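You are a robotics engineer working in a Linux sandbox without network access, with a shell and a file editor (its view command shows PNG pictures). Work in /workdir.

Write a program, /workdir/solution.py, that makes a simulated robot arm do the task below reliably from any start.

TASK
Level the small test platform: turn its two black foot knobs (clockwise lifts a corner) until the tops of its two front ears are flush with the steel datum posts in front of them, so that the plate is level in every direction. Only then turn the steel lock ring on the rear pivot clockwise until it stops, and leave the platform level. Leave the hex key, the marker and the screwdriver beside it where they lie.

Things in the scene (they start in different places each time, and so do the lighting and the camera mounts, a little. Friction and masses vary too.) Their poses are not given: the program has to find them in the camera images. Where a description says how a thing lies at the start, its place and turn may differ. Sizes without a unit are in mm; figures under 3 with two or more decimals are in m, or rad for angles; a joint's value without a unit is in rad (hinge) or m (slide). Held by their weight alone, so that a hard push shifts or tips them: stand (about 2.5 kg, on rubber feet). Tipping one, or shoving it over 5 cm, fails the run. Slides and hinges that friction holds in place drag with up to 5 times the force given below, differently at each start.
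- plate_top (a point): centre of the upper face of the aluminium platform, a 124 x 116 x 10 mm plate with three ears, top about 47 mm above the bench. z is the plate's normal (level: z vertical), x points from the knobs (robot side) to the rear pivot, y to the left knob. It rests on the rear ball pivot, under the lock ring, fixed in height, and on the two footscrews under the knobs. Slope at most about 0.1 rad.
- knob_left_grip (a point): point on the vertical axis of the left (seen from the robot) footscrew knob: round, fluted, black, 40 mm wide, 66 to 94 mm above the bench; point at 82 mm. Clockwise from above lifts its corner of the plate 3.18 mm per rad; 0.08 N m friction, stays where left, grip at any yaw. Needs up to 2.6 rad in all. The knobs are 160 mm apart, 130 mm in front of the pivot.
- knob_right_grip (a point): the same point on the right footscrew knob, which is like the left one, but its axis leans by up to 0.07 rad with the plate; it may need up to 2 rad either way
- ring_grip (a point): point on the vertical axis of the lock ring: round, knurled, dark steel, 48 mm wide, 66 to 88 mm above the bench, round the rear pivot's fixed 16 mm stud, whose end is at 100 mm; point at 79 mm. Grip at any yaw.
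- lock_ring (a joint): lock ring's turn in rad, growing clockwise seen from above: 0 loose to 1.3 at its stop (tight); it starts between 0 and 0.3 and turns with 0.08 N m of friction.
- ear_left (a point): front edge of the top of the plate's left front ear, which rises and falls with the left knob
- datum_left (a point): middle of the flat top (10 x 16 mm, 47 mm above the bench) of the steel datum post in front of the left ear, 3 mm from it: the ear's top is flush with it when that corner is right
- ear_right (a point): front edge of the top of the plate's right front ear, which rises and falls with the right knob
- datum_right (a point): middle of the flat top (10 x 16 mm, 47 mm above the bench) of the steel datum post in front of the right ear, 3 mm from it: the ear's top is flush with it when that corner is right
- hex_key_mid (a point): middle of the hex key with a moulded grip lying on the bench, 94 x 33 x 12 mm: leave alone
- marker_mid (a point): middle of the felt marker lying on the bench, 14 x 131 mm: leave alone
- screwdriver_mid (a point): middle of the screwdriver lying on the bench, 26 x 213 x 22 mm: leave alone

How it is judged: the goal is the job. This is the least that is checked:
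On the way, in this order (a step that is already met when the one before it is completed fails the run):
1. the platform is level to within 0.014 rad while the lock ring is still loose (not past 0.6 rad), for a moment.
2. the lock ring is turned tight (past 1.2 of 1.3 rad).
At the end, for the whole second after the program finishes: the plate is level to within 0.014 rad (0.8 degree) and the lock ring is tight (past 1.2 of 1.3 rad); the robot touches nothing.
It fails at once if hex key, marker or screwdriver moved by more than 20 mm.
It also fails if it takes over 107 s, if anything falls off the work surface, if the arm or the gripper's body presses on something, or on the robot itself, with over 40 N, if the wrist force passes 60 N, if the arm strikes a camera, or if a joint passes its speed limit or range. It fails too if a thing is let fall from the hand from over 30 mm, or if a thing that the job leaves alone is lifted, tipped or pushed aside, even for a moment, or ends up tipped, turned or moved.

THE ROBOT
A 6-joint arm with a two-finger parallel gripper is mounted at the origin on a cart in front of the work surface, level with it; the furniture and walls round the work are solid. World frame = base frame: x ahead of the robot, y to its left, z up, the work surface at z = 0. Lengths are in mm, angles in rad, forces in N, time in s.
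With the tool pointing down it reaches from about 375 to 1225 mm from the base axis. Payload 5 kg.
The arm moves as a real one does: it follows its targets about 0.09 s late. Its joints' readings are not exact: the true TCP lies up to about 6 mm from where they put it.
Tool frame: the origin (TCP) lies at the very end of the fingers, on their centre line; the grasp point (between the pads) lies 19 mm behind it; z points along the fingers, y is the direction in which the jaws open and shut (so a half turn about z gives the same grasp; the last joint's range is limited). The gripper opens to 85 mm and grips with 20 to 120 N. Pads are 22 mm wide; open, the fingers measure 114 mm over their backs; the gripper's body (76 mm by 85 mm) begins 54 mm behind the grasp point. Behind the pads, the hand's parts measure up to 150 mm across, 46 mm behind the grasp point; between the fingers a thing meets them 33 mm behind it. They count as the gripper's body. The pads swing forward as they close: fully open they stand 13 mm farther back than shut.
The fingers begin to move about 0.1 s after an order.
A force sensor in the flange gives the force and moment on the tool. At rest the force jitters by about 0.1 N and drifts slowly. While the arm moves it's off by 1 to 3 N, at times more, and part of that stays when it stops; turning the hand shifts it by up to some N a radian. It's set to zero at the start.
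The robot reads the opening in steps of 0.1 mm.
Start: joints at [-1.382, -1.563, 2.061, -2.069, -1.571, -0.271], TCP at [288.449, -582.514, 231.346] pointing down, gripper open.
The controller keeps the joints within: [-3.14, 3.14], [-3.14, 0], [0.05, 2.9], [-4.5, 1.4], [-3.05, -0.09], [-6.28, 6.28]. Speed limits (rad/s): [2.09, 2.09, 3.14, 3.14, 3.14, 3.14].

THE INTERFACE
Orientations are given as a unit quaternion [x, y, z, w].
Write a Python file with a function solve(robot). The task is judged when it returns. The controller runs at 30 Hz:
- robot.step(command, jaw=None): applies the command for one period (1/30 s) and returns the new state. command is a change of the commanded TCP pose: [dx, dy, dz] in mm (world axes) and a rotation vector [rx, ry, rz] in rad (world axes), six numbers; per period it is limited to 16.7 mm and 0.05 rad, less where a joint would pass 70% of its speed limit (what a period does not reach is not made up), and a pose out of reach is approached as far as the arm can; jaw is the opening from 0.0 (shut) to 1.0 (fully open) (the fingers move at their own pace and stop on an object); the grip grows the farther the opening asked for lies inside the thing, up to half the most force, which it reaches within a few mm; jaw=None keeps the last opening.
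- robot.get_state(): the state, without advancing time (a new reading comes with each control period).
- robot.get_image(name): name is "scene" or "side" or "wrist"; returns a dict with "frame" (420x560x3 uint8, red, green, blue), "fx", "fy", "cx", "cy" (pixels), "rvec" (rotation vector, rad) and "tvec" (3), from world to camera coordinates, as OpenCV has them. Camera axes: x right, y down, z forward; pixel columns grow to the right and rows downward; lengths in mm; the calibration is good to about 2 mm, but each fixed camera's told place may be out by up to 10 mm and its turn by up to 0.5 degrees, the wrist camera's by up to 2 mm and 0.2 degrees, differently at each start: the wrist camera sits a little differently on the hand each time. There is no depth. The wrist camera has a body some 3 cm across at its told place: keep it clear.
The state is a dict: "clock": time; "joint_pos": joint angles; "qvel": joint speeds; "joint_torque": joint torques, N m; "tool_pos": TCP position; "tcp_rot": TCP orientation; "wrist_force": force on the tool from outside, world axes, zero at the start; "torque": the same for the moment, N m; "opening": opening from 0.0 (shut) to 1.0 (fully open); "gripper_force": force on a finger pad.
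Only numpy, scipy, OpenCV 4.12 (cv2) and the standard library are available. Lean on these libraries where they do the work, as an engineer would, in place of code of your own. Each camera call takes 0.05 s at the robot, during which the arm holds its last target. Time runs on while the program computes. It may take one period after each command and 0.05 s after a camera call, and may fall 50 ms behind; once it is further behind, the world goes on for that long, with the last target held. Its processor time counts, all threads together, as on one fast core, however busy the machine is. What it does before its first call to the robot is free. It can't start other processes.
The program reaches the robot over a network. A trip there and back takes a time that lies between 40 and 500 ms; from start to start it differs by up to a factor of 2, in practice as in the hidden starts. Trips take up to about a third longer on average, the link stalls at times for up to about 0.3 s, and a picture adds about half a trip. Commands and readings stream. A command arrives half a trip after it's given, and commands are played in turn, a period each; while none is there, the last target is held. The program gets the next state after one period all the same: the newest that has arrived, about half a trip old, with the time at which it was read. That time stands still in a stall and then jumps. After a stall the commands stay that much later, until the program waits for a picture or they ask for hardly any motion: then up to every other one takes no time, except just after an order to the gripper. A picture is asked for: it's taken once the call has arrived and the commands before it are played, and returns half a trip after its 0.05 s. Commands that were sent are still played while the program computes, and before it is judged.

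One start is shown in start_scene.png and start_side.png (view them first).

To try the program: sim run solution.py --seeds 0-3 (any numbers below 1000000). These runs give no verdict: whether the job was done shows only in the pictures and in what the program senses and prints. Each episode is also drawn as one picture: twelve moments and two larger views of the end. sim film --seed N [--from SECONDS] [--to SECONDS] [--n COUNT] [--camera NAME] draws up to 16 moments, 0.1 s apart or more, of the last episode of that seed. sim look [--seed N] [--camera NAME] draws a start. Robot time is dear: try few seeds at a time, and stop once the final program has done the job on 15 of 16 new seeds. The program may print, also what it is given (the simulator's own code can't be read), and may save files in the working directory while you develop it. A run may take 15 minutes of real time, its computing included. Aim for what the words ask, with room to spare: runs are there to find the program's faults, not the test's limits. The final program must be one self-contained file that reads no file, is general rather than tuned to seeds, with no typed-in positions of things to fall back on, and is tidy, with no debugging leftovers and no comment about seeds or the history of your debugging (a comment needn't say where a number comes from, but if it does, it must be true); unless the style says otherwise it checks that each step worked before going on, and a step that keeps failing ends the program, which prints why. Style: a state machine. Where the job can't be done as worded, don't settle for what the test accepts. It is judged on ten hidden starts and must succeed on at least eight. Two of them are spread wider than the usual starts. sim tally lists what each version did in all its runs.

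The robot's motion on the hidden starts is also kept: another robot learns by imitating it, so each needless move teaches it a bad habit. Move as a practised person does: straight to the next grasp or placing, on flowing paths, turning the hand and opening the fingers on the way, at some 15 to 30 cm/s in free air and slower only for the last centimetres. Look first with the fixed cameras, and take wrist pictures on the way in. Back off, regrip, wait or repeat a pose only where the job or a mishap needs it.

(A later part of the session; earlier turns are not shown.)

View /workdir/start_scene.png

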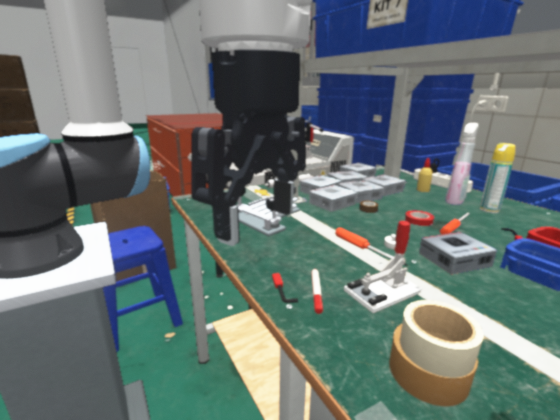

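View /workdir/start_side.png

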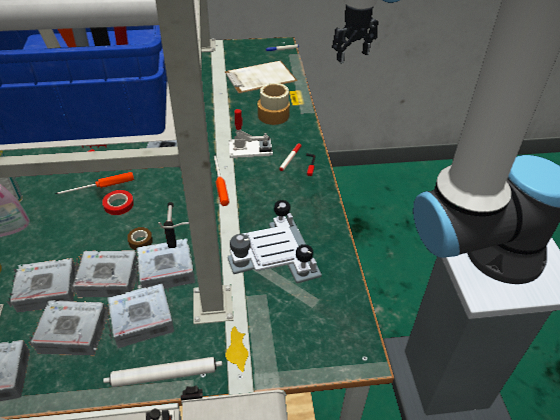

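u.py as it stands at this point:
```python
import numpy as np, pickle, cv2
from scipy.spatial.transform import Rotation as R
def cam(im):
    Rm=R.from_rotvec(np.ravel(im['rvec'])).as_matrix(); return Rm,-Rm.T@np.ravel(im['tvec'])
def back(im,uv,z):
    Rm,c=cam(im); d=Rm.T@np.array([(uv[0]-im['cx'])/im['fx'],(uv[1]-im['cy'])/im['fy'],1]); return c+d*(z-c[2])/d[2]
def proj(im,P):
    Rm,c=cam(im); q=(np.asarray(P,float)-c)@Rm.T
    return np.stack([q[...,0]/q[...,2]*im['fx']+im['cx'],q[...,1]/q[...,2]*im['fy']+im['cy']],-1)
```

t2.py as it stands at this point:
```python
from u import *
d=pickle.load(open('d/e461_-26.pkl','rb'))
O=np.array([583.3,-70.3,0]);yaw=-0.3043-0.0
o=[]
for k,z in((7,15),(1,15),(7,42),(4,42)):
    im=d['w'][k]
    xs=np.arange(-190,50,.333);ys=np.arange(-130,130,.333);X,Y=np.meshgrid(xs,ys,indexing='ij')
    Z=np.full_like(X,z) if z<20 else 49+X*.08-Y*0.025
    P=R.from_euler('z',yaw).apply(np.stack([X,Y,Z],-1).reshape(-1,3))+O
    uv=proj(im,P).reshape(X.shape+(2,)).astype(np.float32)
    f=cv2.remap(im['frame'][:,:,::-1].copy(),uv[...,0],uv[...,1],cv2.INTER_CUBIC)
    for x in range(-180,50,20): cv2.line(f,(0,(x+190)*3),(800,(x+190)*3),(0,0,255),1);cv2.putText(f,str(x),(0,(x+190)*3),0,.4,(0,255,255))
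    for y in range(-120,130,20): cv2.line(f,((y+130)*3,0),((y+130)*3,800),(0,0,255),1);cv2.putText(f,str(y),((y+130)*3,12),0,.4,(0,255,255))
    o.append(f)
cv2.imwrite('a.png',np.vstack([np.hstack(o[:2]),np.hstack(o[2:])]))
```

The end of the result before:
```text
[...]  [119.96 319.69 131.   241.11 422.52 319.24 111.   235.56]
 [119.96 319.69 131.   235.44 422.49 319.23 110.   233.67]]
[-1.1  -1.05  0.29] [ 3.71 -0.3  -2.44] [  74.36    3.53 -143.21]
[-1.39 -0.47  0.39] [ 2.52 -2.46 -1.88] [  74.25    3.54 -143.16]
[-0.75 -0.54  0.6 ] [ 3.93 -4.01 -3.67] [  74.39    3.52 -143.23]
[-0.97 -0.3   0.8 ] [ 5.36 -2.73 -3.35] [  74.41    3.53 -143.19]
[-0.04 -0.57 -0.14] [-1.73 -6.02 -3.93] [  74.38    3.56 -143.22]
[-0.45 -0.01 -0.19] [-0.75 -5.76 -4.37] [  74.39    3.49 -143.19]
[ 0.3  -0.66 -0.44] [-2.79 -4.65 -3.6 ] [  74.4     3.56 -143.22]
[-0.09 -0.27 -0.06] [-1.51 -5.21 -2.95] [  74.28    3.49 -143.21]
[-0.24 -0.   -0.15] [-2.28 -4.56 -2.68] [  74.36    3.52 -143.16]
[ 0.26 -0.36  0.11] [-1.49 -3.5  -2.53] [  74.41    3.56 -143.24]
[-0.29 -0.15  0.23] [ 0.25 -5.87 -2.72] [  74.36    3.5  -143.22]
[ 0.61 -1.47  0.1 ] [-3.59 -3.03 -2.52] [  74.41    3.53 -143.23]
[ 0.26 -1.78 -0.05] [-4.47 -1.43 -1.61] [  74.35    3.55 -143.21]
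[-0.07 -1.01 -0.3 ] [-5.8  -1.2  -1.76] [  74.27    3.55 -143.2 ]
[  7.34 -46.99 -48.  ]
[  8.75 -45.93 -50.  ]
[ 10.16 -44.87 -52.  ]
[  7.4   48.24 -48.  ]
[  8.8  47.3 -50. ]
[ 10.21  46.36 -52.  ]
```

```bash
cd /workdir; cat > solution.py <<'E'
"""Level the test platform with its two foot knobs, then tighten its lock ring.

The side camera finds the stand. A model of the stand and its plate is then fitted to the edges in
a wrist picture, which tells how far each ear lies from its datum post and so how far to turn each
knob. Further wrist pictures confirm the level before the ring is touched, and the lock after it.

Lengths are in mm and angles in rad. The stand frame has its origin on the bench under the rear
pivot, x from the knobs to the pivot, y to the left knob and z up. The hand's heading is the
azimuth of the side that carries the wrist camera; a clockwise turn lowers it.
"""
from dataclasses import dataclass
from enum import Enum, auto

import cv2
import numpy as np
from scipy.interpolate import BSpline
from scipy.optimize import least_squares
from scipy.spatial.transform import Rotation

# ---- The platform (stand frame) ----
KNOBS = np.array([[-130.0, 80.0], [-130.0, -80.0]])  # left, right
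KNOB_NAMES = ("left knob", "right knob")
KNOB_WIDTH, RING_WIDTH = 40.0, 48.0
LIFT_PER_RAD = 3.18
RING_STOP = 1.3
DATUM_Z, BASE_Z, CAP_Z, RING_TOP_Z, STUD_Z = 47.0, 14.2, 95.7, 88.5, 100.5
BALL = np.array([0.0, 0.0, 44.6])  # the plate tilts about this point
# Upright cylinders that can hide an edge: x, y, radius, bottom, top.
OCCLUDERS = [(-130, 80, 24, 64, 94), (-130, -80, 26, 64, 94), (0, 0, 27, 64, 88), (0, 0, 20, 48, 64),
             (-130, 80, 8, 48, 64), (-130, -80, 8, 48, 64), (-155, 80, 12, 15, 46), (-155, -80, 12, 15, 46)]

# ---- The hand ----
RATE = 30.0
JAW_SPAN = 85.0
CAMERA_IN_TOOL = np.array([74.4, 3.5, -143.2])
# The bright patch at the root of each fully open pad, in the frame of a truly mounted wrist camera.
PAD_MARKS = np.array([[-49.6, 35.6, 108.2], [43.6, 35.6, 108.2]])
FINGERS_OUTLINE = np.array([(0, 320), (60, 310), (135, 255), (220, 255), (220, 360), (330, 360), (330, 255),
                            (415, 255), (500, 310), (560, 320), (560, 420), (0, 420)])  # wrist pixels

# ---- How the job is done ----
SEARCH_AREA = ((360.0, 780.0), (-330.0, 330.0))  # the part of the bench in front of the shelving
SPEED, TURN_RATE, RAMP_TIME = 280.0, 1.35, 0.45
GRIP_Z, CLEAR_Z = 64.0, 132.0  # TCP heights above the stand's feet
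JAW_CLEARANCE, SQUEEZE = 22.0, 6.0
HEADING_RANGE = (-5.3, -0.9)  # keeps the wrist camera turned away from the shelving
RING_HEADING = -2.1
BUMP_FORCE = 35.0
STOP_TORQUE = 0.3  # N m above the ring's running friction
EAR_TOLERANCE = 0.35  # a knob whose ear is this close to flush is left alone
LEVEL_TOLERANCE = 0.006
FINAL_TOLERANCE = 0.010
RING_TOLERANCE = 0.06
MAX_TRIES = 3
TIME_LIMIT = 95.0


class StepFailed(Exception):
    """A step did not have the effect it should have."""


# ======================================== Vision ========================================

class Picture:
    """A camera frame with its calibration."""

    def __init__(self, shot):
        self.frame = shot["frame"]
        self.red = self.frame[..., 0].astype(np.float32)  # metal is bright in it and the green bench dark
        self.focal = np.array([shot["fx"], shot["fy"]])
        self.centre = np.array([shot["cx"], shot["cy"]])
        self.rot = Rotation.from_rotvec(np.ravel(shot["rvec"])).as_matrix()
        self.pos = -self.rot.T @ np.ravel(shot["tvec"])

    def project(self, points):
        q = (points - self.pos) @ self.rot.T
        return q[..., :2] / q[..., 2:] * self.focal + self.centre


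def sample(image, pixels):
    """Interpolated image values at a two-dimensional array of pixel positions."""
    return cv2.remap(image, pixels.astype(np.float32), None, cv2.INTER_LINEAR)


def yaw_matrix(yaw):
    c, s = np.cos(yaw), np.sin(yaw)
    return np.array([[c, -s, 0.0], [s, c, 0.0], [0.0, 0.0, 1.0]])


def plate_slope(ears):
    """Rotation vector of the plate whose (left, right) corners stand this far above level."""
    return np.array([(ears[0] - ears[1]) / 160.0, (ears[0] + ears[1]) / 260.0, 0.0])


def right_knob_lean(ears):
    """Rotation vector of the right knob, which the left corner's error tilts about the line to the pivot."""
    return plate_slope([ears[0], 0.0])


@dataclass
class Platform:
    """Where the stand is and how the plate and the ring stand on it."""
    origin: np.ndarray
    yaw: float
    ears: np.ndarray  # (left, right) corner heights above flush, at the knobs
    ring: float = 0.0

    def world(self, points):
        return np.asarray(points) @ yaw_matrix(self.yaw).T + self.origin

    @property
    def slope(self):
        return float(np.linalg.norm(plate_slope(self.ears)))


def find_stand(picture, area, cell):
    """Rough pose from two bright caps in black knobs, the right distance apart and beside a bright plate."""
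    grid = np.stack(np.meshgrid(*(np.arange(*span, cell) for span in area), indexing="ij"), -1)

    def plan_view(image, z):
        return sample(image, picture.project(np.dstack([grid, np.full(grid.shape[:2], z)])))

    def ring_mean(image, inner, outer):
        ticks = np.arange(-int(outer / cell), int(outer / cell) + 1) * cell
        radius = np.hypot(*np.meshgrid(ticks, ticks))
        kernel = ((radius >= inner) & (radius <= outer)).astype(np.float32)
        return cv2.filter2D(image, -1, kernel / kernel.sum())

    tops = plan_view(picture.frame.max(2).astype(np.float32), CAP_Z)
    cap, knob = ring_mean(tops, 0.0, 7.0), ring_mean(tops, 10.0, 17.0)
    score = (cap - knob) / (cap + knob + 40.0)
    plate = cv2.blur(plan_view(picture.red, DATUM_Z), (int(60 / cell),) * 2)
    peaks = (score == cv2.dilate(score, np.ones((int(24 / cell),) * 2))) & (score > 0.15)
    spots, scores = grid[peaks], score[peaks]

    best, found = 0.0, None
    for i, j in np.argwhere(np.abs(np.linalg.norm(spots[:, None] - spots, axis=2) - 160.0) < 12.0):
        across = spots[i] - spots[j]
        yaw = np.arctan2(-across[0], across[1])
        ahead = np.array([np.cos(yaw), np.sin(yaw)])
        middle = np.round(((spots[i] + spots[j]) / 2 + 50.0 * ahead - grid[0, 0]) / cell).astype(int)
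        if (middle < 0).any() or (middle >= plate.shape).any():
            continue
        merit = min(scores[i], scores[j]) * (plate[tuple(middle)] / plate.max()) ** 2
        if merit > max(best, 0.1):
            origin = np.append(spots[i], 0.0) - yaw_matrix(yaw) @ np.append(KNOBS[0], 0.0)
            best, found = merit, Platform(origin, yaw, np.zeros(2))
    if found is None:
        raise StepFailed("the two knobs are not to be seen")
    return found


def mount_error(picture):
    """How far the wrist camera sits from its told place (camera axes), from where it sees the open pads."""
    rows, values = [], []
    for mark in PAD_MARKS:
        corner = np.round(mark[:2] / mark[2] * picture.focal + picture.centre).astype(int) - 18
        window = picture.frame[corner[1]:corner[1] + 37, corner[0]:corner[0] + 37].min(2)
        bright = (window > 0.75 * cv2.blur(window, (3, 3)).max()).astype(np.uint8)
        _, _, stats, centroids = cv2.connectedComponentsWithStats(bright)
        patch = 1 + stats[1:, cv2.CC_STAT_AREA].argmax()
        ray = (centroids[patch] + corner - picture.centre) / picture.focal
        block = np.column_stack([np.eye(2), -ray])
        rows.append(block)
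        values.append(block @ mark)
    error = np.linalg.lstsq(np.vstack(rows), np.concatenate(values), rcond=None)[0]
    return error if np.linalg.norm(error) < 6.0 else np.zeros(3)


class EdgeModel:
    """Points on the rims of the platform's upper faces, and the fit of those points to a wrist picture."""
    STAND, PLATE, RIGHT_KNOB = range(3)
    SEARCH_RANGES = (12.0, 6.0, 3.0, 2.0)  # pixels, one round of the fit each

    def __init__(self):
        rows = []

        def line(body, start, end, z, count, wall=0.0, sign=1.0, bold=False):
            """An edge with its face on the left; sign is +1 for a bright face, wall the depth of its side."""
            start, end = np.append(start, z), np.append(end, z)
            along = (end - start) / np.linalg.norm(end - start)
            for point in np.linspace(start + 1.8 * along, end - 1.8 * along, count):
                rows.append([*point, along[1], -along[0], 0.0, body, wall, sign, bold])

        def circle(body, centre, radius, z):
            for a in np.linspace(0.0, 2 * np.pi, 20, endpoint=False):
                out = np.array([np.cos(a), np.sin(a)])
                rows.append([*(centre + radius * out), z, *out, 0.0, body, 0.0, 1.0, True])

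        for y in (-35.0, -5.0, 25.0):  # the dark slots
            corners = [(-126.9, y - 2.5), (-42.9, y - 2.5), (-42.9, y + 2.5), (-126.9, y + 2.5)]
            for k in range(4):
                line(self.PLATE, corners[k], corners[(k + 1) % 4], 48.45, 2 if k % 2 else 14, sign=-1.0, bold=True)
        for start, end, count in [((-142.6, 48), (-142.6, -48), 16), ((-112, -57.8), (-19, -57.8), 16),
                                  ((-145.5, 90), (-145.5, 50), 8), ((-145.5, -50), (-145.5, -90), 8),
                                  ((-114.2, -90), (-114.2, -60), 5), ((-114.2, 60), (-114.2, 90), 5)]:
            line(self.PLATE, start, end, DATUM_Z, count, wall=10.0)
        for y in KNOBS[:, 1]:  # the datum posts
            corners = [(-150.2, y + 7.75), (-159.5, y + 7.75), (-159.5, y - 7.75), (-150.2, y - 7.75)]
            for k, count in enumerate((3, 6, 3)):
                line(self.STAND, corners[k], corners[k + 1], DATUM_Z, count, wall=30.0)
        line(self.STAND, (-170.2, 96), (-170.2, -96), BASE_Z, 30, wall=10.0, bold=True)
        line(self.STAND, (-166, -101.5), (-108, -101.5), BASE_Z, 8, wall=10.0)
        line(self.STAND, (-108, 101.5), (-166, 101.5), BASE_Z, 8, wall=10.0)
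        circle(self.STAND, KNOBS[0], 7.95, CAP_Z)
        circle(self.RIGHT_KNOB, KNOBS[1], 7.95, CAP_Z)
        circle(self.STAND, np.zeros(2), 7.3, STUD_Z)

        table = np.array(rows, float)
        self.points, self.outward = table[:, :3], table[:, 3:6]
        self.body, self.wall, self.sign, self.bold = table[:, 6], table[:, 7], table[:, 8], table[:, 9] > 0
        self.fingers = cv2.fillPoly(np.zeros((420, 560), np.float32), [FINGERS_OUTLINE], 1.0)

    # A fit's parameters: stand x, y, z and yaw; the left and right ear; the hand's unreported tilt about
    # world x and y; and the pixels by which blur spreads a bright face.
    def _posed(self, points, ears):
        points = points.copy()
        for body, rotvec in ((self.PLATE, plate_slope(ears)), (self.RIGHT_KNOB, right_knob_lean(ears))):
            on_body = self.body == body
            points[on_body] = (points[on_body] - BALL) @ cv2.Rodrigues(rotvec)[0].T + BALL
        return points

    @staticmethod
    def _pixels(picture, tcp, params, points):
        tilt = cv2.Rodrigues(np.append(params[6:8], 0.0))[0]
        return picture.project((points @ yaw_matrix(params[3]).T + params[:3] - tcp) @ tilt + tcp)

    @staticmethod
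    def _hidden(points, eye):
        """Which points lie behind a knob, the ring, a post or the plate, seen from the eye."""
        def crossing(z):
            share = (z - points[:, 2]) / (eye[2] - points[:, 2])
            return points[:, :2] + share[:, None] * (eye[:2] - points[:, :2]), share > 0

        hidden = np.zeros(len(points), bool)
        for x, y, radius, bottom, top in OCCLUDERS:
            for z in np.linspace(bottom, top, 4):
                at, above = crossing(z)
                hidden |= above & (np.hypot(at[:, 0] - x, at[:, 1] - y) < radius)
        at, _ = crossing(DATUM_Z - 5.0)
        return hidden | (points[:, 2] < 20.0) & (at[:, 0] > -152.0) & (np.abs(at[:, 1]) < 96.0)

    def _find_edges(self, picture, tcp, params, reach):
        """For each model point: whether it should show, whether it was found, where, and the edge's normal."""
        def pixels(points):
            return self._pixels(picture, tcp, params, points)

        points = self._posed(self.points, params[4:6])
        here = pixels(points)
        along = pixels(points + 0.1 * np.cross([0.0, 0.0, 1.0], self.outward)) - here
        along /= np.linalg.norm(along, axis=1, keepdims=True)
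        normal = along @ np.array([[0.0, 1.0], [-1.0, 0.0]])
        wall = np.sum((pixels(points - np.outer(self.wall, [0, 0, 1])) - here) * normal, 1)
        shows = ~self._hidden(points, (picture.pos - params[:3]) @ yaw_matrix(params[3]))
        shows &= (here > 6).all(1) & (here < np.array(picture.red.shape[::-1]) - 7).all(1)
        shows &= sample(self.fingers, here[None])[0] == 0
        shows &= (wall < 0.2) | (wall > 3.0)  # a side wall seen as a thin strip would shift the edge

        offsets = np.arange(-reach - 2.0, reach + 2.1, 0.25)
        scan = here[:, None] + offsets[:, None] * normal[:, None]
        profile = np.mean([sample(picture.red, scan + k * along[:, None]) for k in (-1, 0, 1)], 0)
        step = (profile[:, :-4] - profile[:, 4:]) * self.sign[:, None]
        offsets = offsets[2:-2]
        peak = np.argmax((step * np.exp(-0.5 * (offsets / reach) ** 2))[:, 6:-6], 1) + 6
        near = peak[:, None] + np.arange(-6, 7)
        around = np.take_along_axis(step, near, 1)
        weight = np.clip(around - 0.4 * around.max(1, keepdims=True), 1e-9, None)
        shift = np.sum(weight * offsets[near], 1) / weight.sum(1)
        strong = around.max(1) > 0.25 * np.median(around.max(1)[shows]) if shows.any() else shows
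        return shows, shows & strong, here + shift[:, None] * normal, normal

    def fit(self, picture, tcp, guess):
        """The platform that best explains the picture, which was taken with the TCP at tcp."""
        params = np.array([*guess.origin, guess.yaw, *guess.ears, 0.0, 0.0, 0.3])
        prior_mean, prior_weight = np.array([0.0, 0.0, 0.3]), np.array([40.0, 40.0, 0.5])
        for reach in self.SEARCH_RANGES:
            shows, used, edges, normal = self._find_edges(picture, tcp, params, reach)
            if reach > 6.0:
                used &= self.bold
            if used.sum() < 60:
                raise StepFailed("too little of the platform shows in the wrist picture")

            def residuals(p):
                model = self._pixels(picture, tcp, p, self._posed(self.points, p[4:6]))
                miss = np.sum((model - edges) * normal, 1) + p[8] * self.sign
                return np.concatenate([miss[used], (p[6:] - prior_mean) * prior_weight])

            result = least_squares(residuals, params, loss="soft_l1" if reach > 3.0 else "cauchy",
                                   f_scale=0.15 * reach, x_scale="jac", max_nfev=8, ftol=1e-3)
            params = result.x

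        agrees = np.zeros(len(used), bool)
        agrees[used] = np.abs(result.fun[:used.sum()]) < 0.6
        for body in (self.STAND, self.PLATE):
            part = shows & (self.body == body)
            if agrees[part].sum() < max(25, 0.6 * part.sum()):
                raise StepFailed("the platform's model does not fit the wrist picture")
        return Platform(params[:3], params[3], params[4:6], self._ring_turn(picture, tcp, params))

    def _ring_turn(self, picture, tcp, params):
        """The ring's turn from its white pointer, which faces the knobs when the ring is fully loose."""
        turns = np.arange(-0.4, RING_STOP + 0.4, 0.01)
        radii = np.linspace(14.0, 20.0, 7)[:, None]
        fan = np.dstack([-radii * np.cos(turns), radii * np.sin(turns), np.full((len(radii), len(turns)), RING_TOP_Z)])
        profile = sample(picture.red, self._pixels(picture, tcp, params, fan)).mean(0)
        ground = np.median(profile)
        if profile.max() < 1.3 * ground:
            raise StepFailed("the lock ring's pointer is not to be seen")
        weight = np.clip(profile - (ground + profile.max()) / 2, 0.0, None)
        weight *= np.abs(turns - turns[profile.argmax()]) < 0.25
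        return float(np.average(turns, weights=weight))


# ======================================== Motion ========================================

def hand_rotation(heading, tilt=0.0):
    """Tool pointing down; a tilt swings the fingers away from the camera's side."""
    return Rotation.from_euler("xyz", [np.pi, tilt, heading])


def progress(cruise_time):
    """Share of a move done after each period, for a move that would take cruise_time at full speed."""
    ramp = min(RAMP_TIME, np.sqrt(RAMP_TIME * cruise_time))
    duration = max(cruise_time, ramp) + ramp
    count = max(int(np.ceil(duration * RATE)), 2)
    t = (np.arange(count) + 0.5) / count * duration
    speed = 1.0 - np.cos(np.pi * np.clip(np.minimum(t, duration - t) / max(ramp, 1e-6), 1e-3, 1.0))
    return np.cumsum(speed) / speed.sum()


class Arm:
    """Streams smooth motions to the robot and keeps track of the commanded pose."""

    def __init__(self, robot):
        self.robot = robot
        self.state = robot.get_state()
        self.jaw = JAW_SPAN
        self.adopt_pose()

    def adopt_pose(self):
        self.pos = np.array(self.state["tool_pos"], float)
        self.rot = Rotation.from_quat(self.state["tcp_rot"])
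        x_axis = self.rot.apply([1.0, 0.0, 0.0])
        top = HEADING_RANGE[1] + 0.5
        self.heading = top - (top - np.arctan2(x_axis[1], x_axis[0])) % (2 * np.pi)
        self.tilt = -np.arcsin(x_axis[2])

    def _step(self, pos, heading, tilt):
        rot = hand_rotation(heading, tilt)
        command = np.concatenate([pos - self.pos, (rot * self.rot.inv()).as_rotvec()])
        self.state = self.robot.step(command, jaw=self.jaw / JAW_SPAN)
        self.pos, self.rot, self.heading, self.tilt = pos, rot, heading, tilt

    def hold(self, seconds):
        for _ in range(max(round(seconds * RATE), 1)):
            self._step(self.pos, self.heading, self.tilt)

    def move(self, points, heading, tilt=0.0, guarded=False):
        """One flowing curve that bends towards each of the points and ends on the last."""
        controls = np.vstack([self.pos, *points])
        degree = min(2, len(points))
        knots = np.concatenate([[0.0] * degree, np.linspace(0, 1, len(controls) - degree + 1), [1.0] * degree])
        curve = BSpline(knots, controls, degree)(np.linspace(0, 1, 200))
        arc = np.concatenate([[0.0], np.cumsum(np.linalg.norm(np.diff(curve, axis=0), axis=1))])
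        start, change = np.array([self.heading, self.tilt]), np.array([heading - self.heading, tilt - self.tilt])
        rest_force = np.array(self.state["wrist_force"])
        for share in progress(max(arc[-1] / SPEED, np.linalg.norm(change) / TURN_RATE)):
            pos = np.array([np.interp(share * arc[-1], arc, axis) for axis in curve.T])
            self._step(pos, *(start + share * change))
            if guarded and self.state["wrist_force"][2] - rest_force[2] > BUMP_FORCE:
                raise StepFailed("the hand came down on something")

    def twist(self, clockwise, rate=TURN_RATE):
        """Turn the hand about its own axis; returns the resisting torque read in each period."""
        start, torques = self.heading, []
        for share in progress(abs(clockwise) / rate):
            self._step(self.pos, start - share * clockwise, 0.0)
            torques.append(self.state["torque"][2])
        return torques

    def settle(self):
        """Wait until the readings show that the hand has arrived at its commanded heading."""
        for _ in range(int(1.5 * RATE)):
            if (Rotation.from_quat(self.state["tcp_rot"]) * self.rot.inv()).magnitude() < 0.01:
                return
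            self.hold(1 / RATE)

    def grip(self, width):
        self.jaw = width - SQUEEZE
        for _ in range(int(2.5 * RATE)):
            self.hold(1 / RATE)
            if self.state["gripper_force"] > 15.0 and abs(self.state["opening"] * JAW_SPAN - width) < 4.0:
                return
        raise StepFailed(f"the fingers found nothing {width:.0f} mm wide")

    def release(self, width):
        self.jaw = width + JAW_CLEARANCE
        self.hold(0.27)


# ======================================== The job ========================================

class State(Enum):
    FIND = auto()
    MEASURE = auto()
    ADJUST = auto()
    CHECK_LEVEL = auto()
    LOCK = auto()
    CHECK_LOCK = auto()
    DONE = auto()


class Job:
    """The state machine: each state's method does its step and returns the next state."""

    def __init__(self, robot, model):
        self.robot, self.model = robot, model
        self.arm = Arm(robot)
        self.platform = None
        self.mount = None

    def run(self):
        steps = {State.FIND: self.find, State.MEASURE: self.measure, State.ADJUST: self.adjust,
                 State.CHECK_LEVEL: self.check_level, State.LOCK: self.lock, State.CHECK_LOCK: self.check_lock}
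        after_failure = {State.MEASURE: State.FIND, State.ADJUST: State.CHECK_LEVEL, State.LOCK: State.CHECK_LOCK}
        tries = dict.fromkeys(steps, 0)
        state = State.FIND
        while state is not State.DONE:
            tries[state] += 1
            if tries[state] > MAX_TRIES + 1 or self.arm.state["clock"] > TIME_LIMIT:
                print(f"Giving up at {state.name}")
                return
            try:
                state = steps[state]()
            except StepFailed as failure:
                print(f"{state.name} failed: {failure}")
                self.arm.release(RING_WIDTH)
                state = after_failure.get(state, state)

    # ---- States ----
    def find(self):
        self.platform = find_stand(Picture(self.robot.get_image("side")), SEARCH_AREA, 2.0)
        return State.MEASURE

    def measure(self):
        self.look(-2.2, 0.35)
        return State.ADJUST

    def adjust(self):
        turns = [(side, -self.platform.ears[side] / LIFT_PER_RAD) for side in (0, 1)
                 if abs(self.platform.ears[side]) > EAR_TOLERANCE]
        for done, (side, turn) in enumerate(turns):
            unwind = RING_HEADING - self.arm.heading + sum(t for _, t in turns[done:])
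            heading = self.arm.heading + unwind / (len(turns) - done + 1)
            heading = np.clip(heading, HEADING_RANGE[0] + max(turn, 0.0), HEADING_RANGE[1] + min(turn, 0.0))
            self.take_hold(KNOBS[side], KNOB_WIDTH, heading)
            self.arm.twist(turn)
            self.arm.release(KNOB_WIDTH)
        return State.CHECK_LEVEL

    def check_level(self):
        self.look(-2.5, 0.0)
        return State.LOCK if self.platform.slope < LEVEL_TOLERANCE else State.ADJUST

    def lock(self):
        self.take_hold(np.zeros(2), RING_WIDTH, RING_HEADING)
        self.arm.twist(RING_STOP - self.platform.ring + 0.03, 0.8)
        self.arm.settle()
        self.arm.release(RING_WIDTH)
        return State.CHECK_LOCK

    def check_lock(self):
        self.look(-np.pi, 0.0)
        return State.DONE if self.platform.ring > RING_STOP - RING_TOLERANCE else State.LOCK

    # ---- Shared steps ----
    def way_out(self):
        """The point to head for first if the fingers are still round a knob or the ring."""
        clear = self.platform.origin[2] + CLEAR_Z
        return [np.append(self.arm.pos[:2], clear)] if self.arm.pos[2] < clear - 20.0 else []

    def take_hold(self, axis, width, heading):
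        self.arm.jaw = width + JAW_CLEARANCE
        way_in = list(self.platform.world([[*axis, CLEAR_Z], [*axis, GRIP_Z]]))
        self.arm.move(self.way_out() + way_in, heading, guarded=True)
        self.arm.grip(width)

    def look(self, bearing, tilt):
        """Bring the whole platform into the wrist camera's view and measure it."""
        heading = self.platform.yaw + bearing
        sight = np.array([-np.sin(0.16), 0.0, np.cos(0.16)])
        distance = 280.0 + 60.0 * tilt
        tcp = self.platform.world([-95.0, 0.0, DATUM_Z]) - hand_rotation(heading, tilt).apply(CAMERA_IN_TOOL + distance * sight)
        self.arm.move(self.way_out() + [tcp], heading, tilt)
        picture = Picture(self.robot.get_image("wrist"))
        first = self.mount is None
        if first:
            self.mount = mount_error(picture)
        picture.pos += picture.rot.T @ self.mount
        if first:
            x, y, _ = self.platform.world([-100.0, 0.0, 0.0])
            self.platform = find_stand(picture, ((x - 150, x + 150), (y - 150, y + 150)), 1.5)
        self.platform = self.model.fit(picture, tcp, self.platform)
        print(self.arm.state["clock"], self.mount, self.platform, self.platform.slope)


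def solve(robot):
    Job(robot, EdgeModel()).run()
E
cat > t4.py <<'E'
from solution import *
import pickle,time
np.set_printoptions(suppress=True,precision=2,linewidth=150)
d=pickle.load(open('d/e461_-26.pkl','rb'))
sh=dict(d['side']);o=[]
for i in range(100,140):
    sh['frame']=cv2.imread(f'lk/side_{i}.png')[:,:,::-1].copy();P=Picture(sh);t=time.process_time()
    try: p=find_stand(P,SEARCH_AREA,2.)
    except StepFailed as e: print(i,e);o.append(sh['frame'][160:340,170:370,::-1]);continue
    f=sh['frame'][:,:,::-1].copy()
    for k,q in enumerate(P.project(p.world([[-130,80,96],[-130,-80,96],[0,0,100]]))): cv2.circle(f,tuple(q.round().astype(int).tolist()),2,[(0,0,255),(0,255,0),(255,0,0)][k],-1)
    o.append(f[160:340,170:370])
print(time.process_time()-t)
cv2.imwrite('b.png',np.vstack([np.hstack(o[i:i+8]) for i in range(0,40,8)]))
M=EdgeModel()
for k,(w,s) in enumerate(zip(d['w'],d['st'])):
    P=Picture(w);t=time.process_time();m=mount_error(P);P.pos+=P.rot.T@m
    try:
        g=find_stand(P,((340,640),(-190,110)),1.5);p=M.fit(P,s['tool_pos'],g);print(k,m,p,time.process_time()-t)
    except StepFailed as e: print(k,e)
E
OMP_NUM_THREADS=1 python3 t4.py
```

View /workdir/b.png

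```text
0.020276847000000098
0 [-0.28  0.67 -1.38] Platform(origin=array([582.59, -70.62,   1.68]), yaw=np.float64(-0.28895861433668), ears=array([-12.13,  -8.01]), ring=0.31130527837861816) 0.04320669599999993
1 [-0.26  0.68 -1.37] Platform(origin=array([583.74, -70.37,   2.53]), yaw=np.float64(-0.28860309155814756), ears=array([-12.27,  -7.65]), ring=0.2606484429335475) 0.04191418599999985
2 [-0.27  0.66 -1.4 ] Platform(origin=array([582.43, -70.34,   2.22]), yaw=np.float64(-0.29082740546926383), ears=array([-12.4 ,  -7.49]), ring=0.30698900375652843) 0.043274176000000164
3 the platform's model does not fit the wrist picture
4 [-0.26  0.66 -1.41] Platform(origin=array([583.5 , -69.66,   2.65]), yaw=np.float64(-0.2916303468050711), ears=array([-12.48,  -7.8 ]), ring=0.261033297334533) 0.047078227000000084
5 the platform's model does not fit the wrist picture
6 the platform's model does not fit the wrist picture
7 [-0.26  0.68 -1.33] Platform(origin=array([584.25, -69.71,   2.46]), yaw=np.float64(-0.2891632535302494), ears=array([-12.27,  -8.01]), ring=0.2492746361856671) 0.03825908400000011
8 the platform's model does not fit the wrist picture
9 the platform's model does not fit the wrist picture
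10 the platform's model does not fit the wrist picture
11 [-0.25  0.68 -1.35] Platform(origin=array([584.94, -69.12,   2.94]), yaw=np.float64(-0.2917524231568202), ears=array([-11.81,  -7.37]), ring=0.21198085722481066) 0.041644965000000145
12 [-0.26  0.68 -1.34] Platform(origin=array([585.28, -69.37,   2.99]), yaw=np.float64(-0.29075385758991884), ears=array([-11.76,  -7.52]), ring=0.20755876177044233) 0.04511875599999993
13 the platform's model does not fit the wrist picture
```

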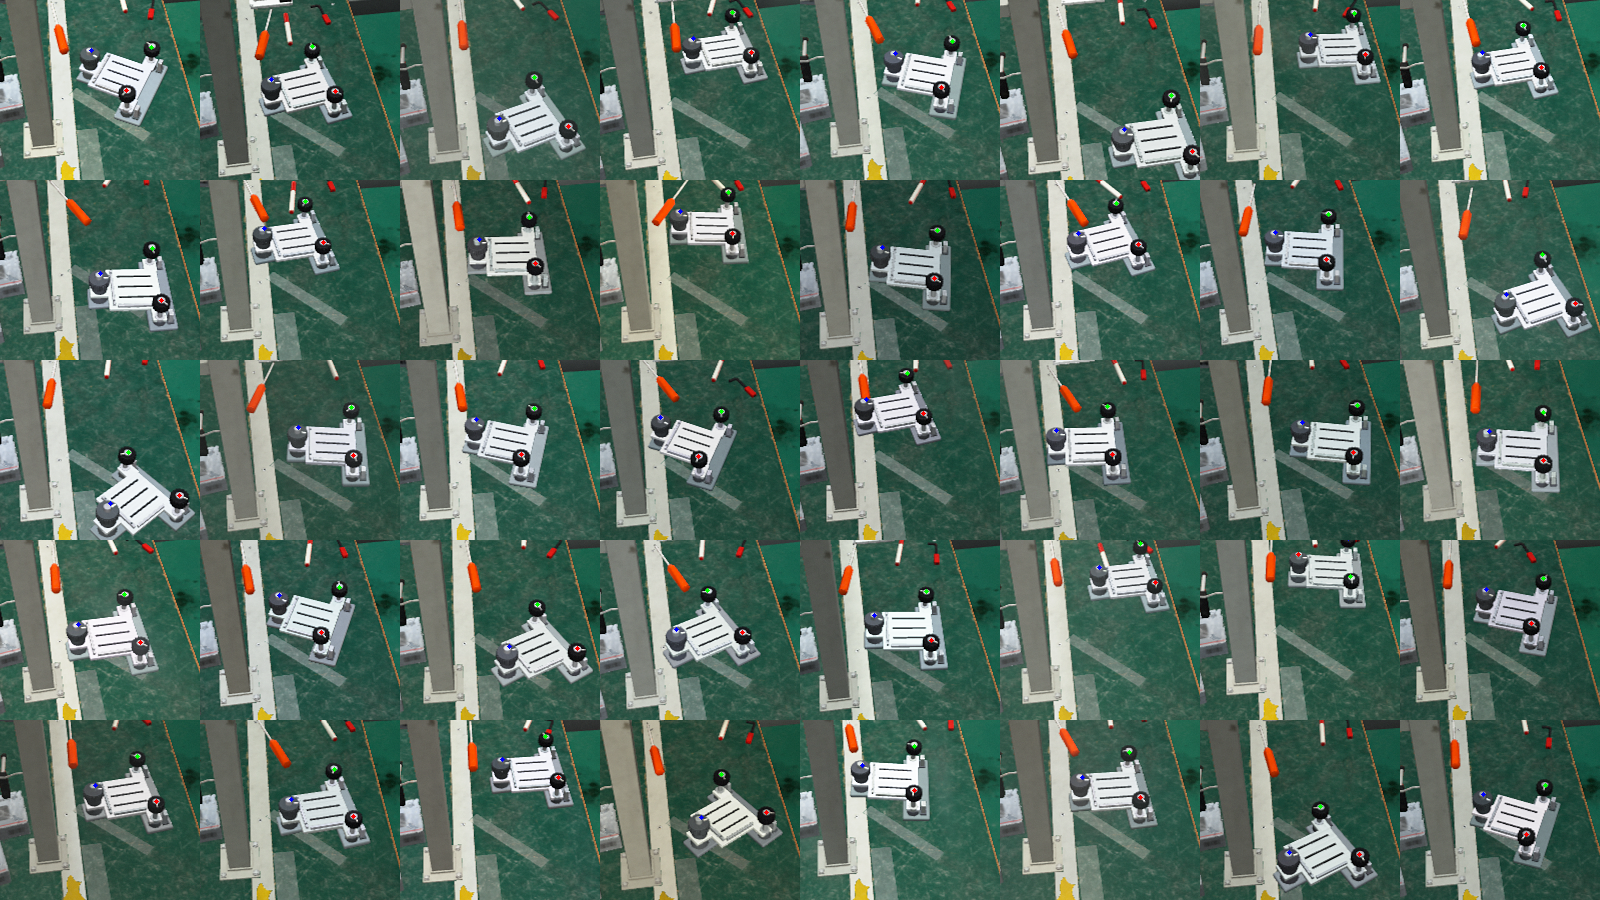

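```bash
cd /workdir; python3 - <<'E'
s=open('solution.py').read()
s=s.replace("        if (middle < 0).any() or (middle >= plate.shape).any():\n","        if abs(yaw) > 1.25 or (middle < 0).any() or (middle >= plate.shape).any():  # the knobs face the robot\n")
s=s.replace("88.5, 100.5","89.5, 100.5")
open('solution.py','w').write(s)
E
cat > wrap.py <<'E'

import pickle
class Rec:
    def __init__(s,r): s.r=r;s.log=[];s.w=[];s.st=[];s.side=[];s.idx=[]
    def get_state(s): return s.r.get_state()
    def step(s,c,jaw=None):
        x=s.r.step(c,jaw=jaw);s.log.append((np.array(c),jaw,x));return x
    def get_image(s,n):
        im=s.r.get_image(n)
        if n=='wrist': s.w.append(im);s.st.append(s.r.get_state());s.idx.append(len(s.log))
        else: s.side.append(im)
        return im
def solve(robot):
    np.set_printoptions(suppress=True,precision=2,linewidth=150)
    model=EdgeModel();r=Rec(robot);job=Job(r,model)
    try:
        job.run();n=len(r.w);nl=len(r.log)
        print('END',job.arm.state['clock'],job.mount,job.platform)
        if SURVEY:
            for b,t in SURVEY:
                try: job.look(b,t);print('  survey',b,t,job.platform)
                except StepFailed as e: print(e)
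        if SPIN:
            p=job.platform.world([-85,0,185])
            for b in (-1.2,-2.1,-3.1,-4.1,-5.):
                job.arm.move([p],b);job.arm.hold(.3);r.get_image('wrist')
    finally:
        f=r.side[0]['tvec']
        pickle.dump(dict(w=r.w,st=r.st,side=r.side,log=r.log,idx=r.idx,n=n,nl=nl,plat=vars(job.platform)),open(f'd/{TAG}_{int(f[0]*10)}.pkl','wb'));print(f'd/{TAG}_{int(f[0]*10)}.pkl')
E
cat > mk.sh <<'E'
(cat solution.py; echo "TAG='$1';SURVEY=$2;SPIN=$3"; cat wrap.py) > dev.py
E
sh mk.sh a "[(-3.14,0.5),(-4.0,0.5),(-4.6,0.5),(-2.3,0.55),(-1.5,0.55)]" 1; sim run dev.py --seeds 4
```

```text
seed 4: ran (48.43 s, 0.06 s of it while the program computed)
  peaks (forces smoothed over 0.04 s; joint_speed as a share of its limit): {'wrist_N': 16.64, 'joint_speed': 0.67}
  printed:
    2.6917 [-0.26  0.66 -1.41] Platform(origin=array([582.96, -70.34,   2.31]), yaw=np.float64(-0.2899445349519341), ears=array([-12.3 ,  -8.14]), ring=0.25095386521304464) 0.08277083585570362
    ADJUST failed: the fingers found nothing 40 mm wide
    9.3167 [-0.26  0.66 -1.41] Platform(origin=array([583.56, -69.76,   2.73]), yaw=np.float64(-0.2836421502307612), ears=array([-12.19,  -8.36]), ring=0.23686242094418852) 0.08255202966957466
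    ADJUST failed: the fingers found nothing 40 mm wide
    16.1333 [-0.26  0.66 -1.41] Platform(origin=array([583.49, -69.74,   2.74]), yaw=np.float64(-0.2824256681201988), ears=array([-12.16,  -8.39]), ring=0.23646246085381792) 0.08247835865214775
    ADJUST failed: the fingers found nothing 40 mm wide
    22.95 [-0.26  0.66 -1.41] Platform(origin=array([583.41, -69.75,   2.75]), yaw=np.float64(-0.28118196767875064), ears=array([-12.2 ,  -8.41]), ring=0.23548446880962884) 0.08273909161276534
    ADJUST failed: the fingers found nothing 40 mm wide
    29.775 [-0.26  0.66 -1.41] Platform(origin=array([583.32, -69.78,   2.77]), yaw=np.float64(-0.2798691154112203), ears=array([-12.22,  -8.37]), ring=0.23652997907931075) 0.0827784069307297
    Giving up at ADJUST
    END 29.775 [-0.26  0.66 -1.41] Platform(origin=array([583.32, -69.78,   2.77]), yaw=np.float64(-0.2798691154112203), ears=array([-12.22,  -8.37]), ring=0.23652997907931075)
    31.1583 [-0.26  0.66 -1.41] Platform(origin=array([582.81, -69.89,   2.68]), yaw=np.float64(-0.28274815908266415), ears=array([-12.46,  -7.74]), ring=0.24700697908145905) 0.08312149548949167
      survey -3.14 0.5 Platform(origin=array([582.81, -69.89,   2.68]), yaw=np.float64(-0.28274815908266415), ears=array([-12.46,  -7.74]), ring=0.24700697908145905)
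    32.575 [-0.26  0.66 -1.41] Platform(origin=array([584.29, -69.14,   2.93]), yaw=np.float64(-0.2824059507622938), ears=array([-11.82,  -7.34]), ring=0.24007599124736656) 0.07884695052284857
      survey -4.0 0.5 Platform(origin=array([584.29, -69.14,   2.93]), yaw=np.float64(-0.2824059507622938), ears=array([-11.82,  -7.34]), ring=0.24007599124736656)
    33.7917 [-0.26  0.66 -1.41] Platform(origin=array([584.98, -69.27,   2.82]), yaw=np.float64(-0.2809397467314409), ears=array([-11.88,  -7.52]), ring=0.23726512636863087) 0.07942722368353226
      survey -4.6 0.5 Platform(origin=array([584.98, -69.27,   2.82]), yaw=np.float64(-0.2809397467314409), ears=array([-11.88,  -7.52]), ring=0.23726512636863087)
    36.275 [-0.26  0.66 -1.41] Platform(origin=array([581.75, -70.34,   2.01]), yaw=np.float64(-0.28107367197002575), ears=array([-12.33,  -7.67]), ring=0.2535313811870169) 0.0822514681210394
      survey -2.3 0.55 Platform(origin=array([581.75, -70.34,   2.01]), yaw=np.float64(-0.28107367197002575), ears=array([-12.33,  -7.67]), ring=0.2535313811870169)
    37.6583 [-0.26  0.66 -1.41] Platform(origin=array([582.  , -70.78,   1.4 ]), yaw=np.float64(-0.2796931976443546), ears=array([-12.07,  -8.23]), ring=0.2596938921615191) 0.08168565595419873
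      survey -1.5 0.55 Platform(origin=array([582.  , -70.78,   1.4 ]), yaw=np.float64(-0.2796931976443546), ears=array([-12.07,  -8.23]), ring=0.2596938921615191)
    d/a_5674.pkl
seed 4 drawn, picture: /workdir/pics/film_4_4.png
1 run
```

```bash
cd /workdir; cat > lg.py <<'E'
from u import *
import sys
np.set_printoptions(suppress=True,precision=2,linewidth=170)
d=pickle.load(open(sys.argv[1],'rb'));a,b=float(sys.argv[2]),float(sys.argv[3]);k=int(sys.argv[4])
for c,j,s in d['log'][::k]:
    if a<=s['clock']<=b:
        x=R.from_quat(s['tcp_rot']).apply([1,0,0])
        print(f"{s['clock']:.2f} {s['tool_pos']} h{np.arctan2(x[1],x[0]):.3f} j{j*85:.0f} o{s['opening']*85:.1f} g{s['gripper_force']:.0f} F{s['wrist_force']} T{s['torque']}")
E
python3 lg.py d/a_5674.pkl 4 8 3
```

View /workdir/pics/film_4_4.png

```text
4.18 [478.79  13.93 139.01] h-1.633 j62 o62.0 g0 F[-0.09  1.39 -1.19] T[-0.12 -0.04  0.  ]
4.28 [478.92  15.31 137.55] h-1.615 j62 o62.0 g0 F[ 0.13  1.37 -0.31] T[-0.26 -0.01  0.02]
4.38 [479.66  18.57 133.09] h-1.558 j62 o62.0 g0 F[-0.53  0.01  0.87] T[-0.37  0.   -0.02]
4.48 [480.16  25.98 122.  ] h-1.437 j62 o62.0 g0 F[-0.23  1.05 -0.76] T[-0.22 -0.04 -0.  ]
4.58 [480.63  32.95 109.32] h-1.306 j62 o62.0 g0 F[ 0.29  1.95 -0.94] T[-0.11 -0.07 -0.02]
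4.68 [481.01  38.37  95.94] h-1.175 j62 o62.0 g0 F[ 1.28 -0.25 -0.41] T[-0.08 -0.09 -0.01]
4.78 [481.16  41.56  84.05] h-1.064 j34 o62.0 g0 F[ 1.14 -0.09  0.52] T[ 0.01 -0.08 -0.01]
4.88 [481.07  43.16  73.85] h-0.971 j34 o62.0 g0 F[1.36 1.36 0.59] T[ 0.01 -0.06  0.  ]
4.98 [481.02  43.57  67.98] h-0.917 j34 o62.0 g0 F[ 0.08 -0.01 -0.19] T[ 0.01 -0.02  0.01]
5.08 [481.06  43.59  66.37] h-0.902 j34 o62.0 g0 F[ 0.8   0.39 -0.22] T[ 0.02 -0.04 -0.  ]
5.18 [481.2   43.53  66.26] h-0.900 j34 o51.3 g0 F[ 0.7  -0.13 -0.08] T[ 0.   -0.04  0.  ]
5.28 [481.61  43.65  66.5 ] h-0.900 j34 o36.5 g7 F[ 9.75 13.92  9.65] T[ 3.67 -2.28  0.08]
5.38 [481.76  43.61  66.76] h-0.900 j34 o35.3 g58 F[-3.04  5.93 14.45] T[1.64 1.02 0.08]
5.48 [481.75  43.61  66.77] h-0.900 j34 o35.3 g58 F[-2.65  5.85 14.06] T[1.6  0.96 0.08]
5.58 [481.75  43.61  66.77] h-0.900 j34 o35.3 g58 F[-2.51  5.93 14.21] T[1.6  0.92 0.09]
5.68 [481.75  43.61  66.77] h-0.900 j34 o35.3 g58 F[-2.65  5.88 13.92] T[1.58 0.95 0.07]
5.78 [481.75  43.61  66.77] h-0.900 j34 o35.3 g58 F[-2.58  5.82 13.91] T[1.6  0.94 0.07]
5.88 [481.75  43.61  66.77] h-0.900 j34 o35.3 g58 F[-2.75  5.85 13.94] T[1.59 0.95 0.1 ]
5.98 [481.74  43.61  66.77] h-0.900 j34 o35.3 g58 F[-2.62  5.82 14.06] T[1.6  0.95 0.07]
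6.08 [481.75  43.61  66.77] h-0.900 j34 o35.3 g58 F[-2.57  5.76 13.94] T[1.58 0.95 0.09]
6.18 [481.74  43.61  66.77] h-0.900 j34 o35.3 g58 F[-2.54  5.71 14.11] T[1.58 0.95 0.08]
6.28 [481.75  43.61  66.77] h-0.900 j34 o35.3 g58 F[-2.94  5.6  14.02] T[1.61 0.94 0.09]
6.38 [481.75  43.61  66.77] h-0.900 j34 o35.3 g58 F[-2.8   5.77 13.91] T[1.6  0.95 0.08]
6.48 [481.75  43.61  66.77] h-0.900 j34 o35.3 g58 F[-2.75  5.74 13.87] T[1.61 0.94 0.09]
6.58 [481.75  43.62  66.77] h-0.900 j34 o35.3 g58 F[-2.78  5.63 13.95] T[1.6  0.96 0.1 ]
6.68 [481.75  43.61  66.77] h-0.900 j34 o35.3 g58 F[-2.81  5.76 14.03] T[1.61 0.95 0.09]
6.78 [481.75  43.62  66.77] h-0.900 j34 o35.3 g58 F[-2.82  5.81 13.97] T[1.6  0.94 0.08]
6.88 [481.75  43.62  66.77] h-0.900 j34 o35.3 g58 F[-2.6   5.68 13.97] T[1.6  0.94 0.09]
6.98 [481.75  43.62  66.77] h-0.900 j34 o35.3 g58 F[-2.64  5.7  14.04] T[1.63 0.94 0.1 ]
7.08 [481.75  43.61  66.77] h-0.900 j34 o35.3 g58 F[-2.55  5.76 13.88] T[1.62 0.95 0.08]
7.18 [481.75  43.62  66.77] h-0.900 j34 o35.3 g58 F[-2.49  5.74 14.02] T[1.64 0.93 0.08]
7.28 [481.75  43.62  66.77] h-0.900 j70 o35.3 g58 F[-2.77  5.71 14.07] T[1.63 0.92 0.09]
7.38 [481.75  43.62  66.77] h-0.900 j70 o35.3 g58 F[-2.71  5.74 13.83] T[1.61 0.95 0.1 ]
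7.48 [481.71  43.63  66.74] h-0.900 j70 o36.8 g3 F[1.19 3.63 0.  ] T[ 1.07 -0.22  0.05]
7.58 [481.29  43.51  66.36] h-0.900 j70 o51.0 g0 F[ 0.43 -0.08  0.04] T[ 0.   -0.02  0.02]
7.68 [481.26  43.49  66.32] h-0.900 j70 o65.5 g0 F[ 0.72 -0.24 -0.17] T[-0.   -0.01 -0.02]
7.78 [481.22  43.5   66.49] h-0.903 j70 o70.0 g0 F[ 0.69 -0.47 -0.37] T[-0.   -0.03 -0.02]
7.88 [481.17  43.46  68.42] h-0.928 j70 o70.0 g0 F[ 2.42 -0.05 -0.31] T[ 0.   -0.03 -0.  ]
7.98 [481.24  43.23  73.45] h-0.990 j70 o70.0 g0 F[ 0.3   1.06 -1.02] T[ 0.03 -0.04  0.  ]
```

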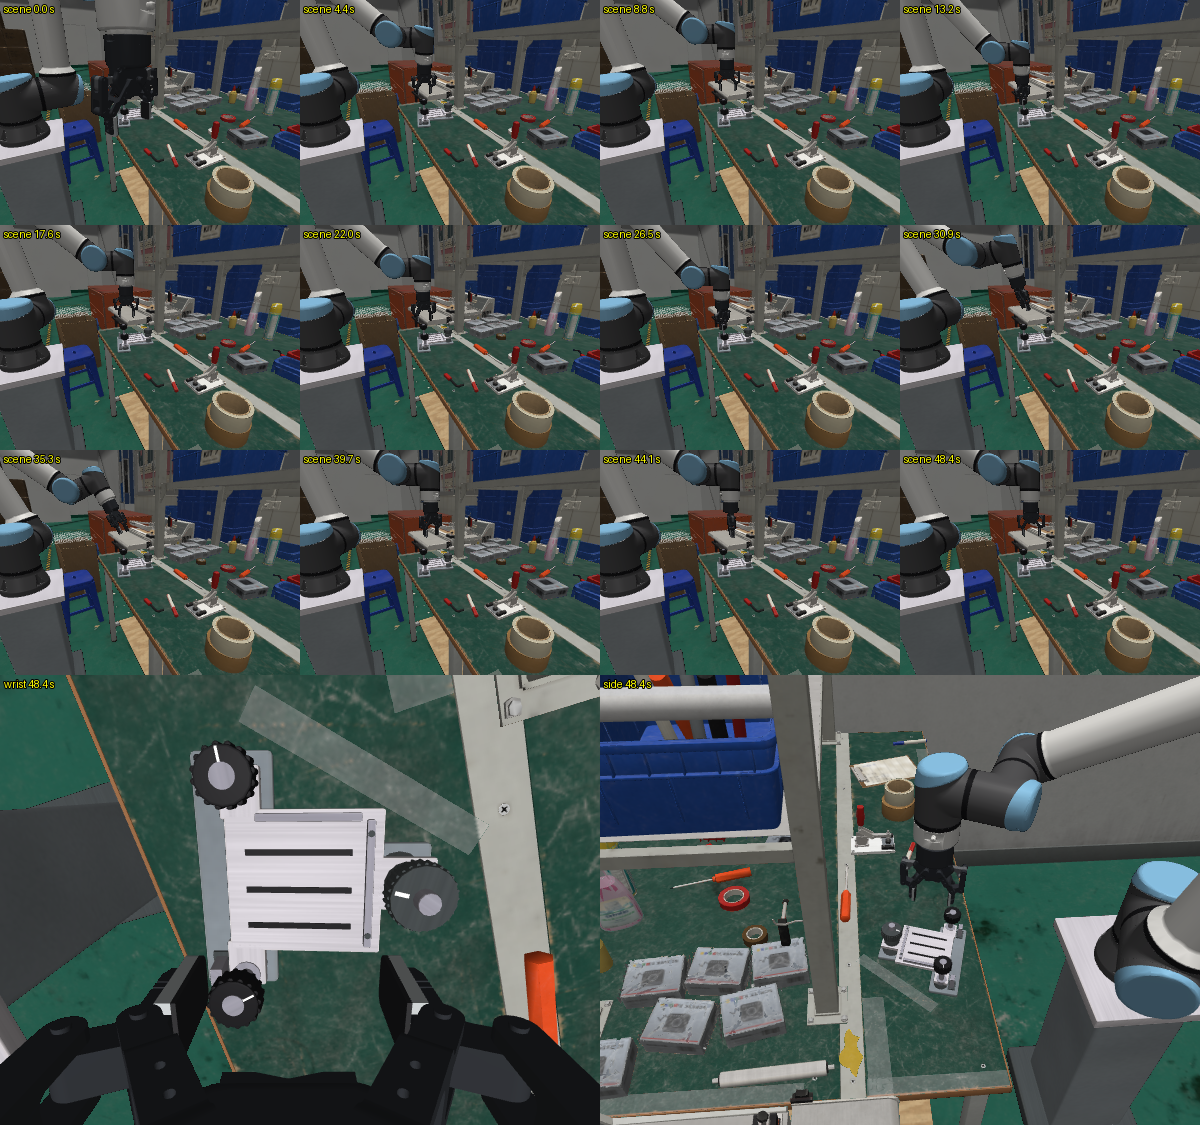

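```bash
cd /workdir; cat > t5.py <<'E'
from solution import *
import pickle,sys
np.set_printoptions(suppress=True,precision=2,linewidth=150)
d=pickle.load(open(sys.argv[1],'rb'));M=EdgeModel()
m=mount_error(Picture(d['w'][0]));A=[];b=[]
for w,s in zip(d['w'][-5:],d['st'][-5:]):
    P=Picture(w);P.pos+=P.rot.T@m
    p=M.fit(P,s['tool_pos'],Platform(**d['plat']));Rt=Rotation.from_quat(s['tcp_rot']).as_matrix()
    q=p.world([-85,0,82]);print(q,p)
    A.append(np.c_[np.eye(2),Rt[:2,:2]]);b.append(q[:2])
x=np.linalg.lstsq(np.vstack(A),np.concatenate(b),rcond=None)[0];print(x,np.vstack(A)@x-np.concatenate(b))
Rc=P.rot@Rt # tool->cam
for k in PAD_MARKS: print(Rc.T@k+CAMERA_IN_TOOL)
print('add to marks',Rc@np.r_[x[2:],0])
E
python3 t5.py d/a_5674.pkl
```

```text
[501.5  -47.45  84.68] Platform(origin=array([583.19, -70.92,   2.68]), yaw=np.float64(-0.27975195381176804), ears=array([-12.11,  -7.97]), ring=0.24661333042355824)
[501.26 -46.95  84.63] Platform(origin=array([582.96, -70.41,   2.63]), yaw=np.float64(-0.27962910274143454), ears=array([-12.18,  -8.28]), ring=0.24556815088365058)
[501.74 -46.25  84.7 ] Platform(origin=array([583.43, -69.77,   2.7 ]), yaw=np.float64(-0.28028635913244515), ears=array([-12.2,  -7.7]), ring=0.24369348174363628)
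[502.45 -45.91  84.47] Platform(origin=array([584.14, -69.4 ,   2.47]), yaw=np.float64(-0.27998533620415794), ears=array([-11.85,  -7.76]), ring=0.2332493860743293)
[502.59 -46.45  84.61] Platform(origin=array([584.28, -69.92,   2.61]), yaw=np.float64(-0.27985732150264947), ears=array([-11.75,  -7.78]), ring=0.23820132425068474)
[502.04 -46.77   0.44   0.63] [ 0.12  0.04  0.02  0.11 -0.17  0.09 -0.15 -0.15  0.18 -0.09]
[  8.92 -46.14 -50.02]
[  8.89  47.06 -50.  ]
add to marks [ 0.63 -0.42 -0.13]
```

```bash
cd /workdir; python3 - <<'E'
s=open('solution.py').read()
s=s.replace("[[-49.6, 35.6, 108.2], [43.6, 35.6, 108.2]]","[[-50.1, 36.0, 108.3], [43.1, 36.0, 108.3]]")
s=s.replace("""> 15.0 and abs(self.state["opening"] * JAW_SPAN - width) < 4.0""","""> 20.0 and self.state["opening"] * JAW_SPAN < width + 3.0""")
s=s.replace("""        print(self.arm.state["clock"], self.mount, self.platform, self.platform.slope)""","""        print(self.arm.state["clock"], self.platform.origin, self.platform.yaw.round(3), self.platform.ears, round(self.platform.ring,3))""")
open('solution.py','w').write(s)
s=open('wrap.py').read().replace(";print('  survey',b,t,job.platform)","")
open('wrap.py','w').write(s)
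E
python3 t5.py d/a_5674.pkl | tail -4
sh mk.sh b "[(-3.14,0.5),(-4.0,0.5),(-4.6,0.5),(-2.3,0.55),(-1.5,0.55)]" 0; sim run dev.py --seeds 4-5
```

```text
[502.04 -46.78   0.03   0.13] [ 0.12  0.04  0.02  0.11 -0.17  0.09 -0.15 -0.15  0.18 -0.09]
[  8.5  -46.64 -50.04]
[  8.48  46.56 -50.02]
add to marks [ 0.13 -0.02 -0.01]
seed 4: ran (30.79 s, 0.07 s of it while the program computed)
  peaks (forces smoothed over 0.04 s; joint_speed as a share of its limit): {'wrist_N': 18.24, 'joint_speed': 0.67}
  printed:
    2.6917 [583.57 -70.51   2.47] -0.29 [-12.3   -8.14] 0.251
    16.3833 [584.13 -70.44   2.69] -0.285 [0.56 0.15] 0.245
    21.3667 [583.98 -70.49   2.56] -0.287 [ 0.89 -0.04] 1.311
    END 21.3667 [-0.76  1.06 -1.31] Platform(origin=array([583.98, -70.49,   2.56]), yaw=np.float64(-0.2866576537974298), ears=array([ 0.89, -0.04]), ring=1.3110289402379272)
    22.525 [583.18 -70.43   2.74] -0.288 [0.43 0.18] 1.309
    23.9417 [584.2  -69.58   3.34] -0.288 [0.34 0.34] 1.316
    25.15 [584.83 -69.44   3.23] -0.287 [0.2  0.45] 1.3
    27.6417 [582.53 -70.58   2.29] -0.287 [0.31 0.61] 1.324
    29.025 [582.7  -70.74   1.45] -0.286 [0.24 0.27] 1.314
    d/b_5674.pkl
seed 5: ran (31.64 s, 0.05 s of it while the program computed)
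  peaks (forces smoothed over 0.04 s; joint_speed as a share of its limit): {'wrist_N': 13.67, 'joint_speed': 0.6}
  printed:
    2.6917 [662.95 -55.32   2.65] 0.032 [-12.91 -10.02] 0.014
    17.2917 [663.34 -55.1    3.15] 0.035 [0.61 0.4 ] 0.01
    22.5167 [663.34 -55.15   2.93] 0.032 [0.97 0.5 ] 1.312
    END 22.5167 [-1.22  1.8  -0.34] Platform(origin=array([663.34, -55.15,   2.93]), yaw=np.float64(0.03214183226570905), ears=array([0.97, 0.5 ]), ring=1.3123191242076997)
    23.625 [662.45 -55.48   2.57] 0.032 [0.65 0.54] 1.32
    25.0 [663.06 -54.64   3.35] 0.031 [0.49 0.52] 1.309
    26.1667 [663.61 -54.25   3.23] 0.032 [0.1  0.37] 1.307
    28.6083 [662.09 -55.56   2.27] 0.033 [0.52 0.79] 1.317
    29.9583 [662.54 -55.56   2.14] 0.034 [0.4  0.69] 1.313
    d/b_5547.pkl
seed 4 drawn, picture: /workdir/pics/film_6_4.png
seed 5 drawn, picture: /workdir/pics/film_6_5.png
2 run
```

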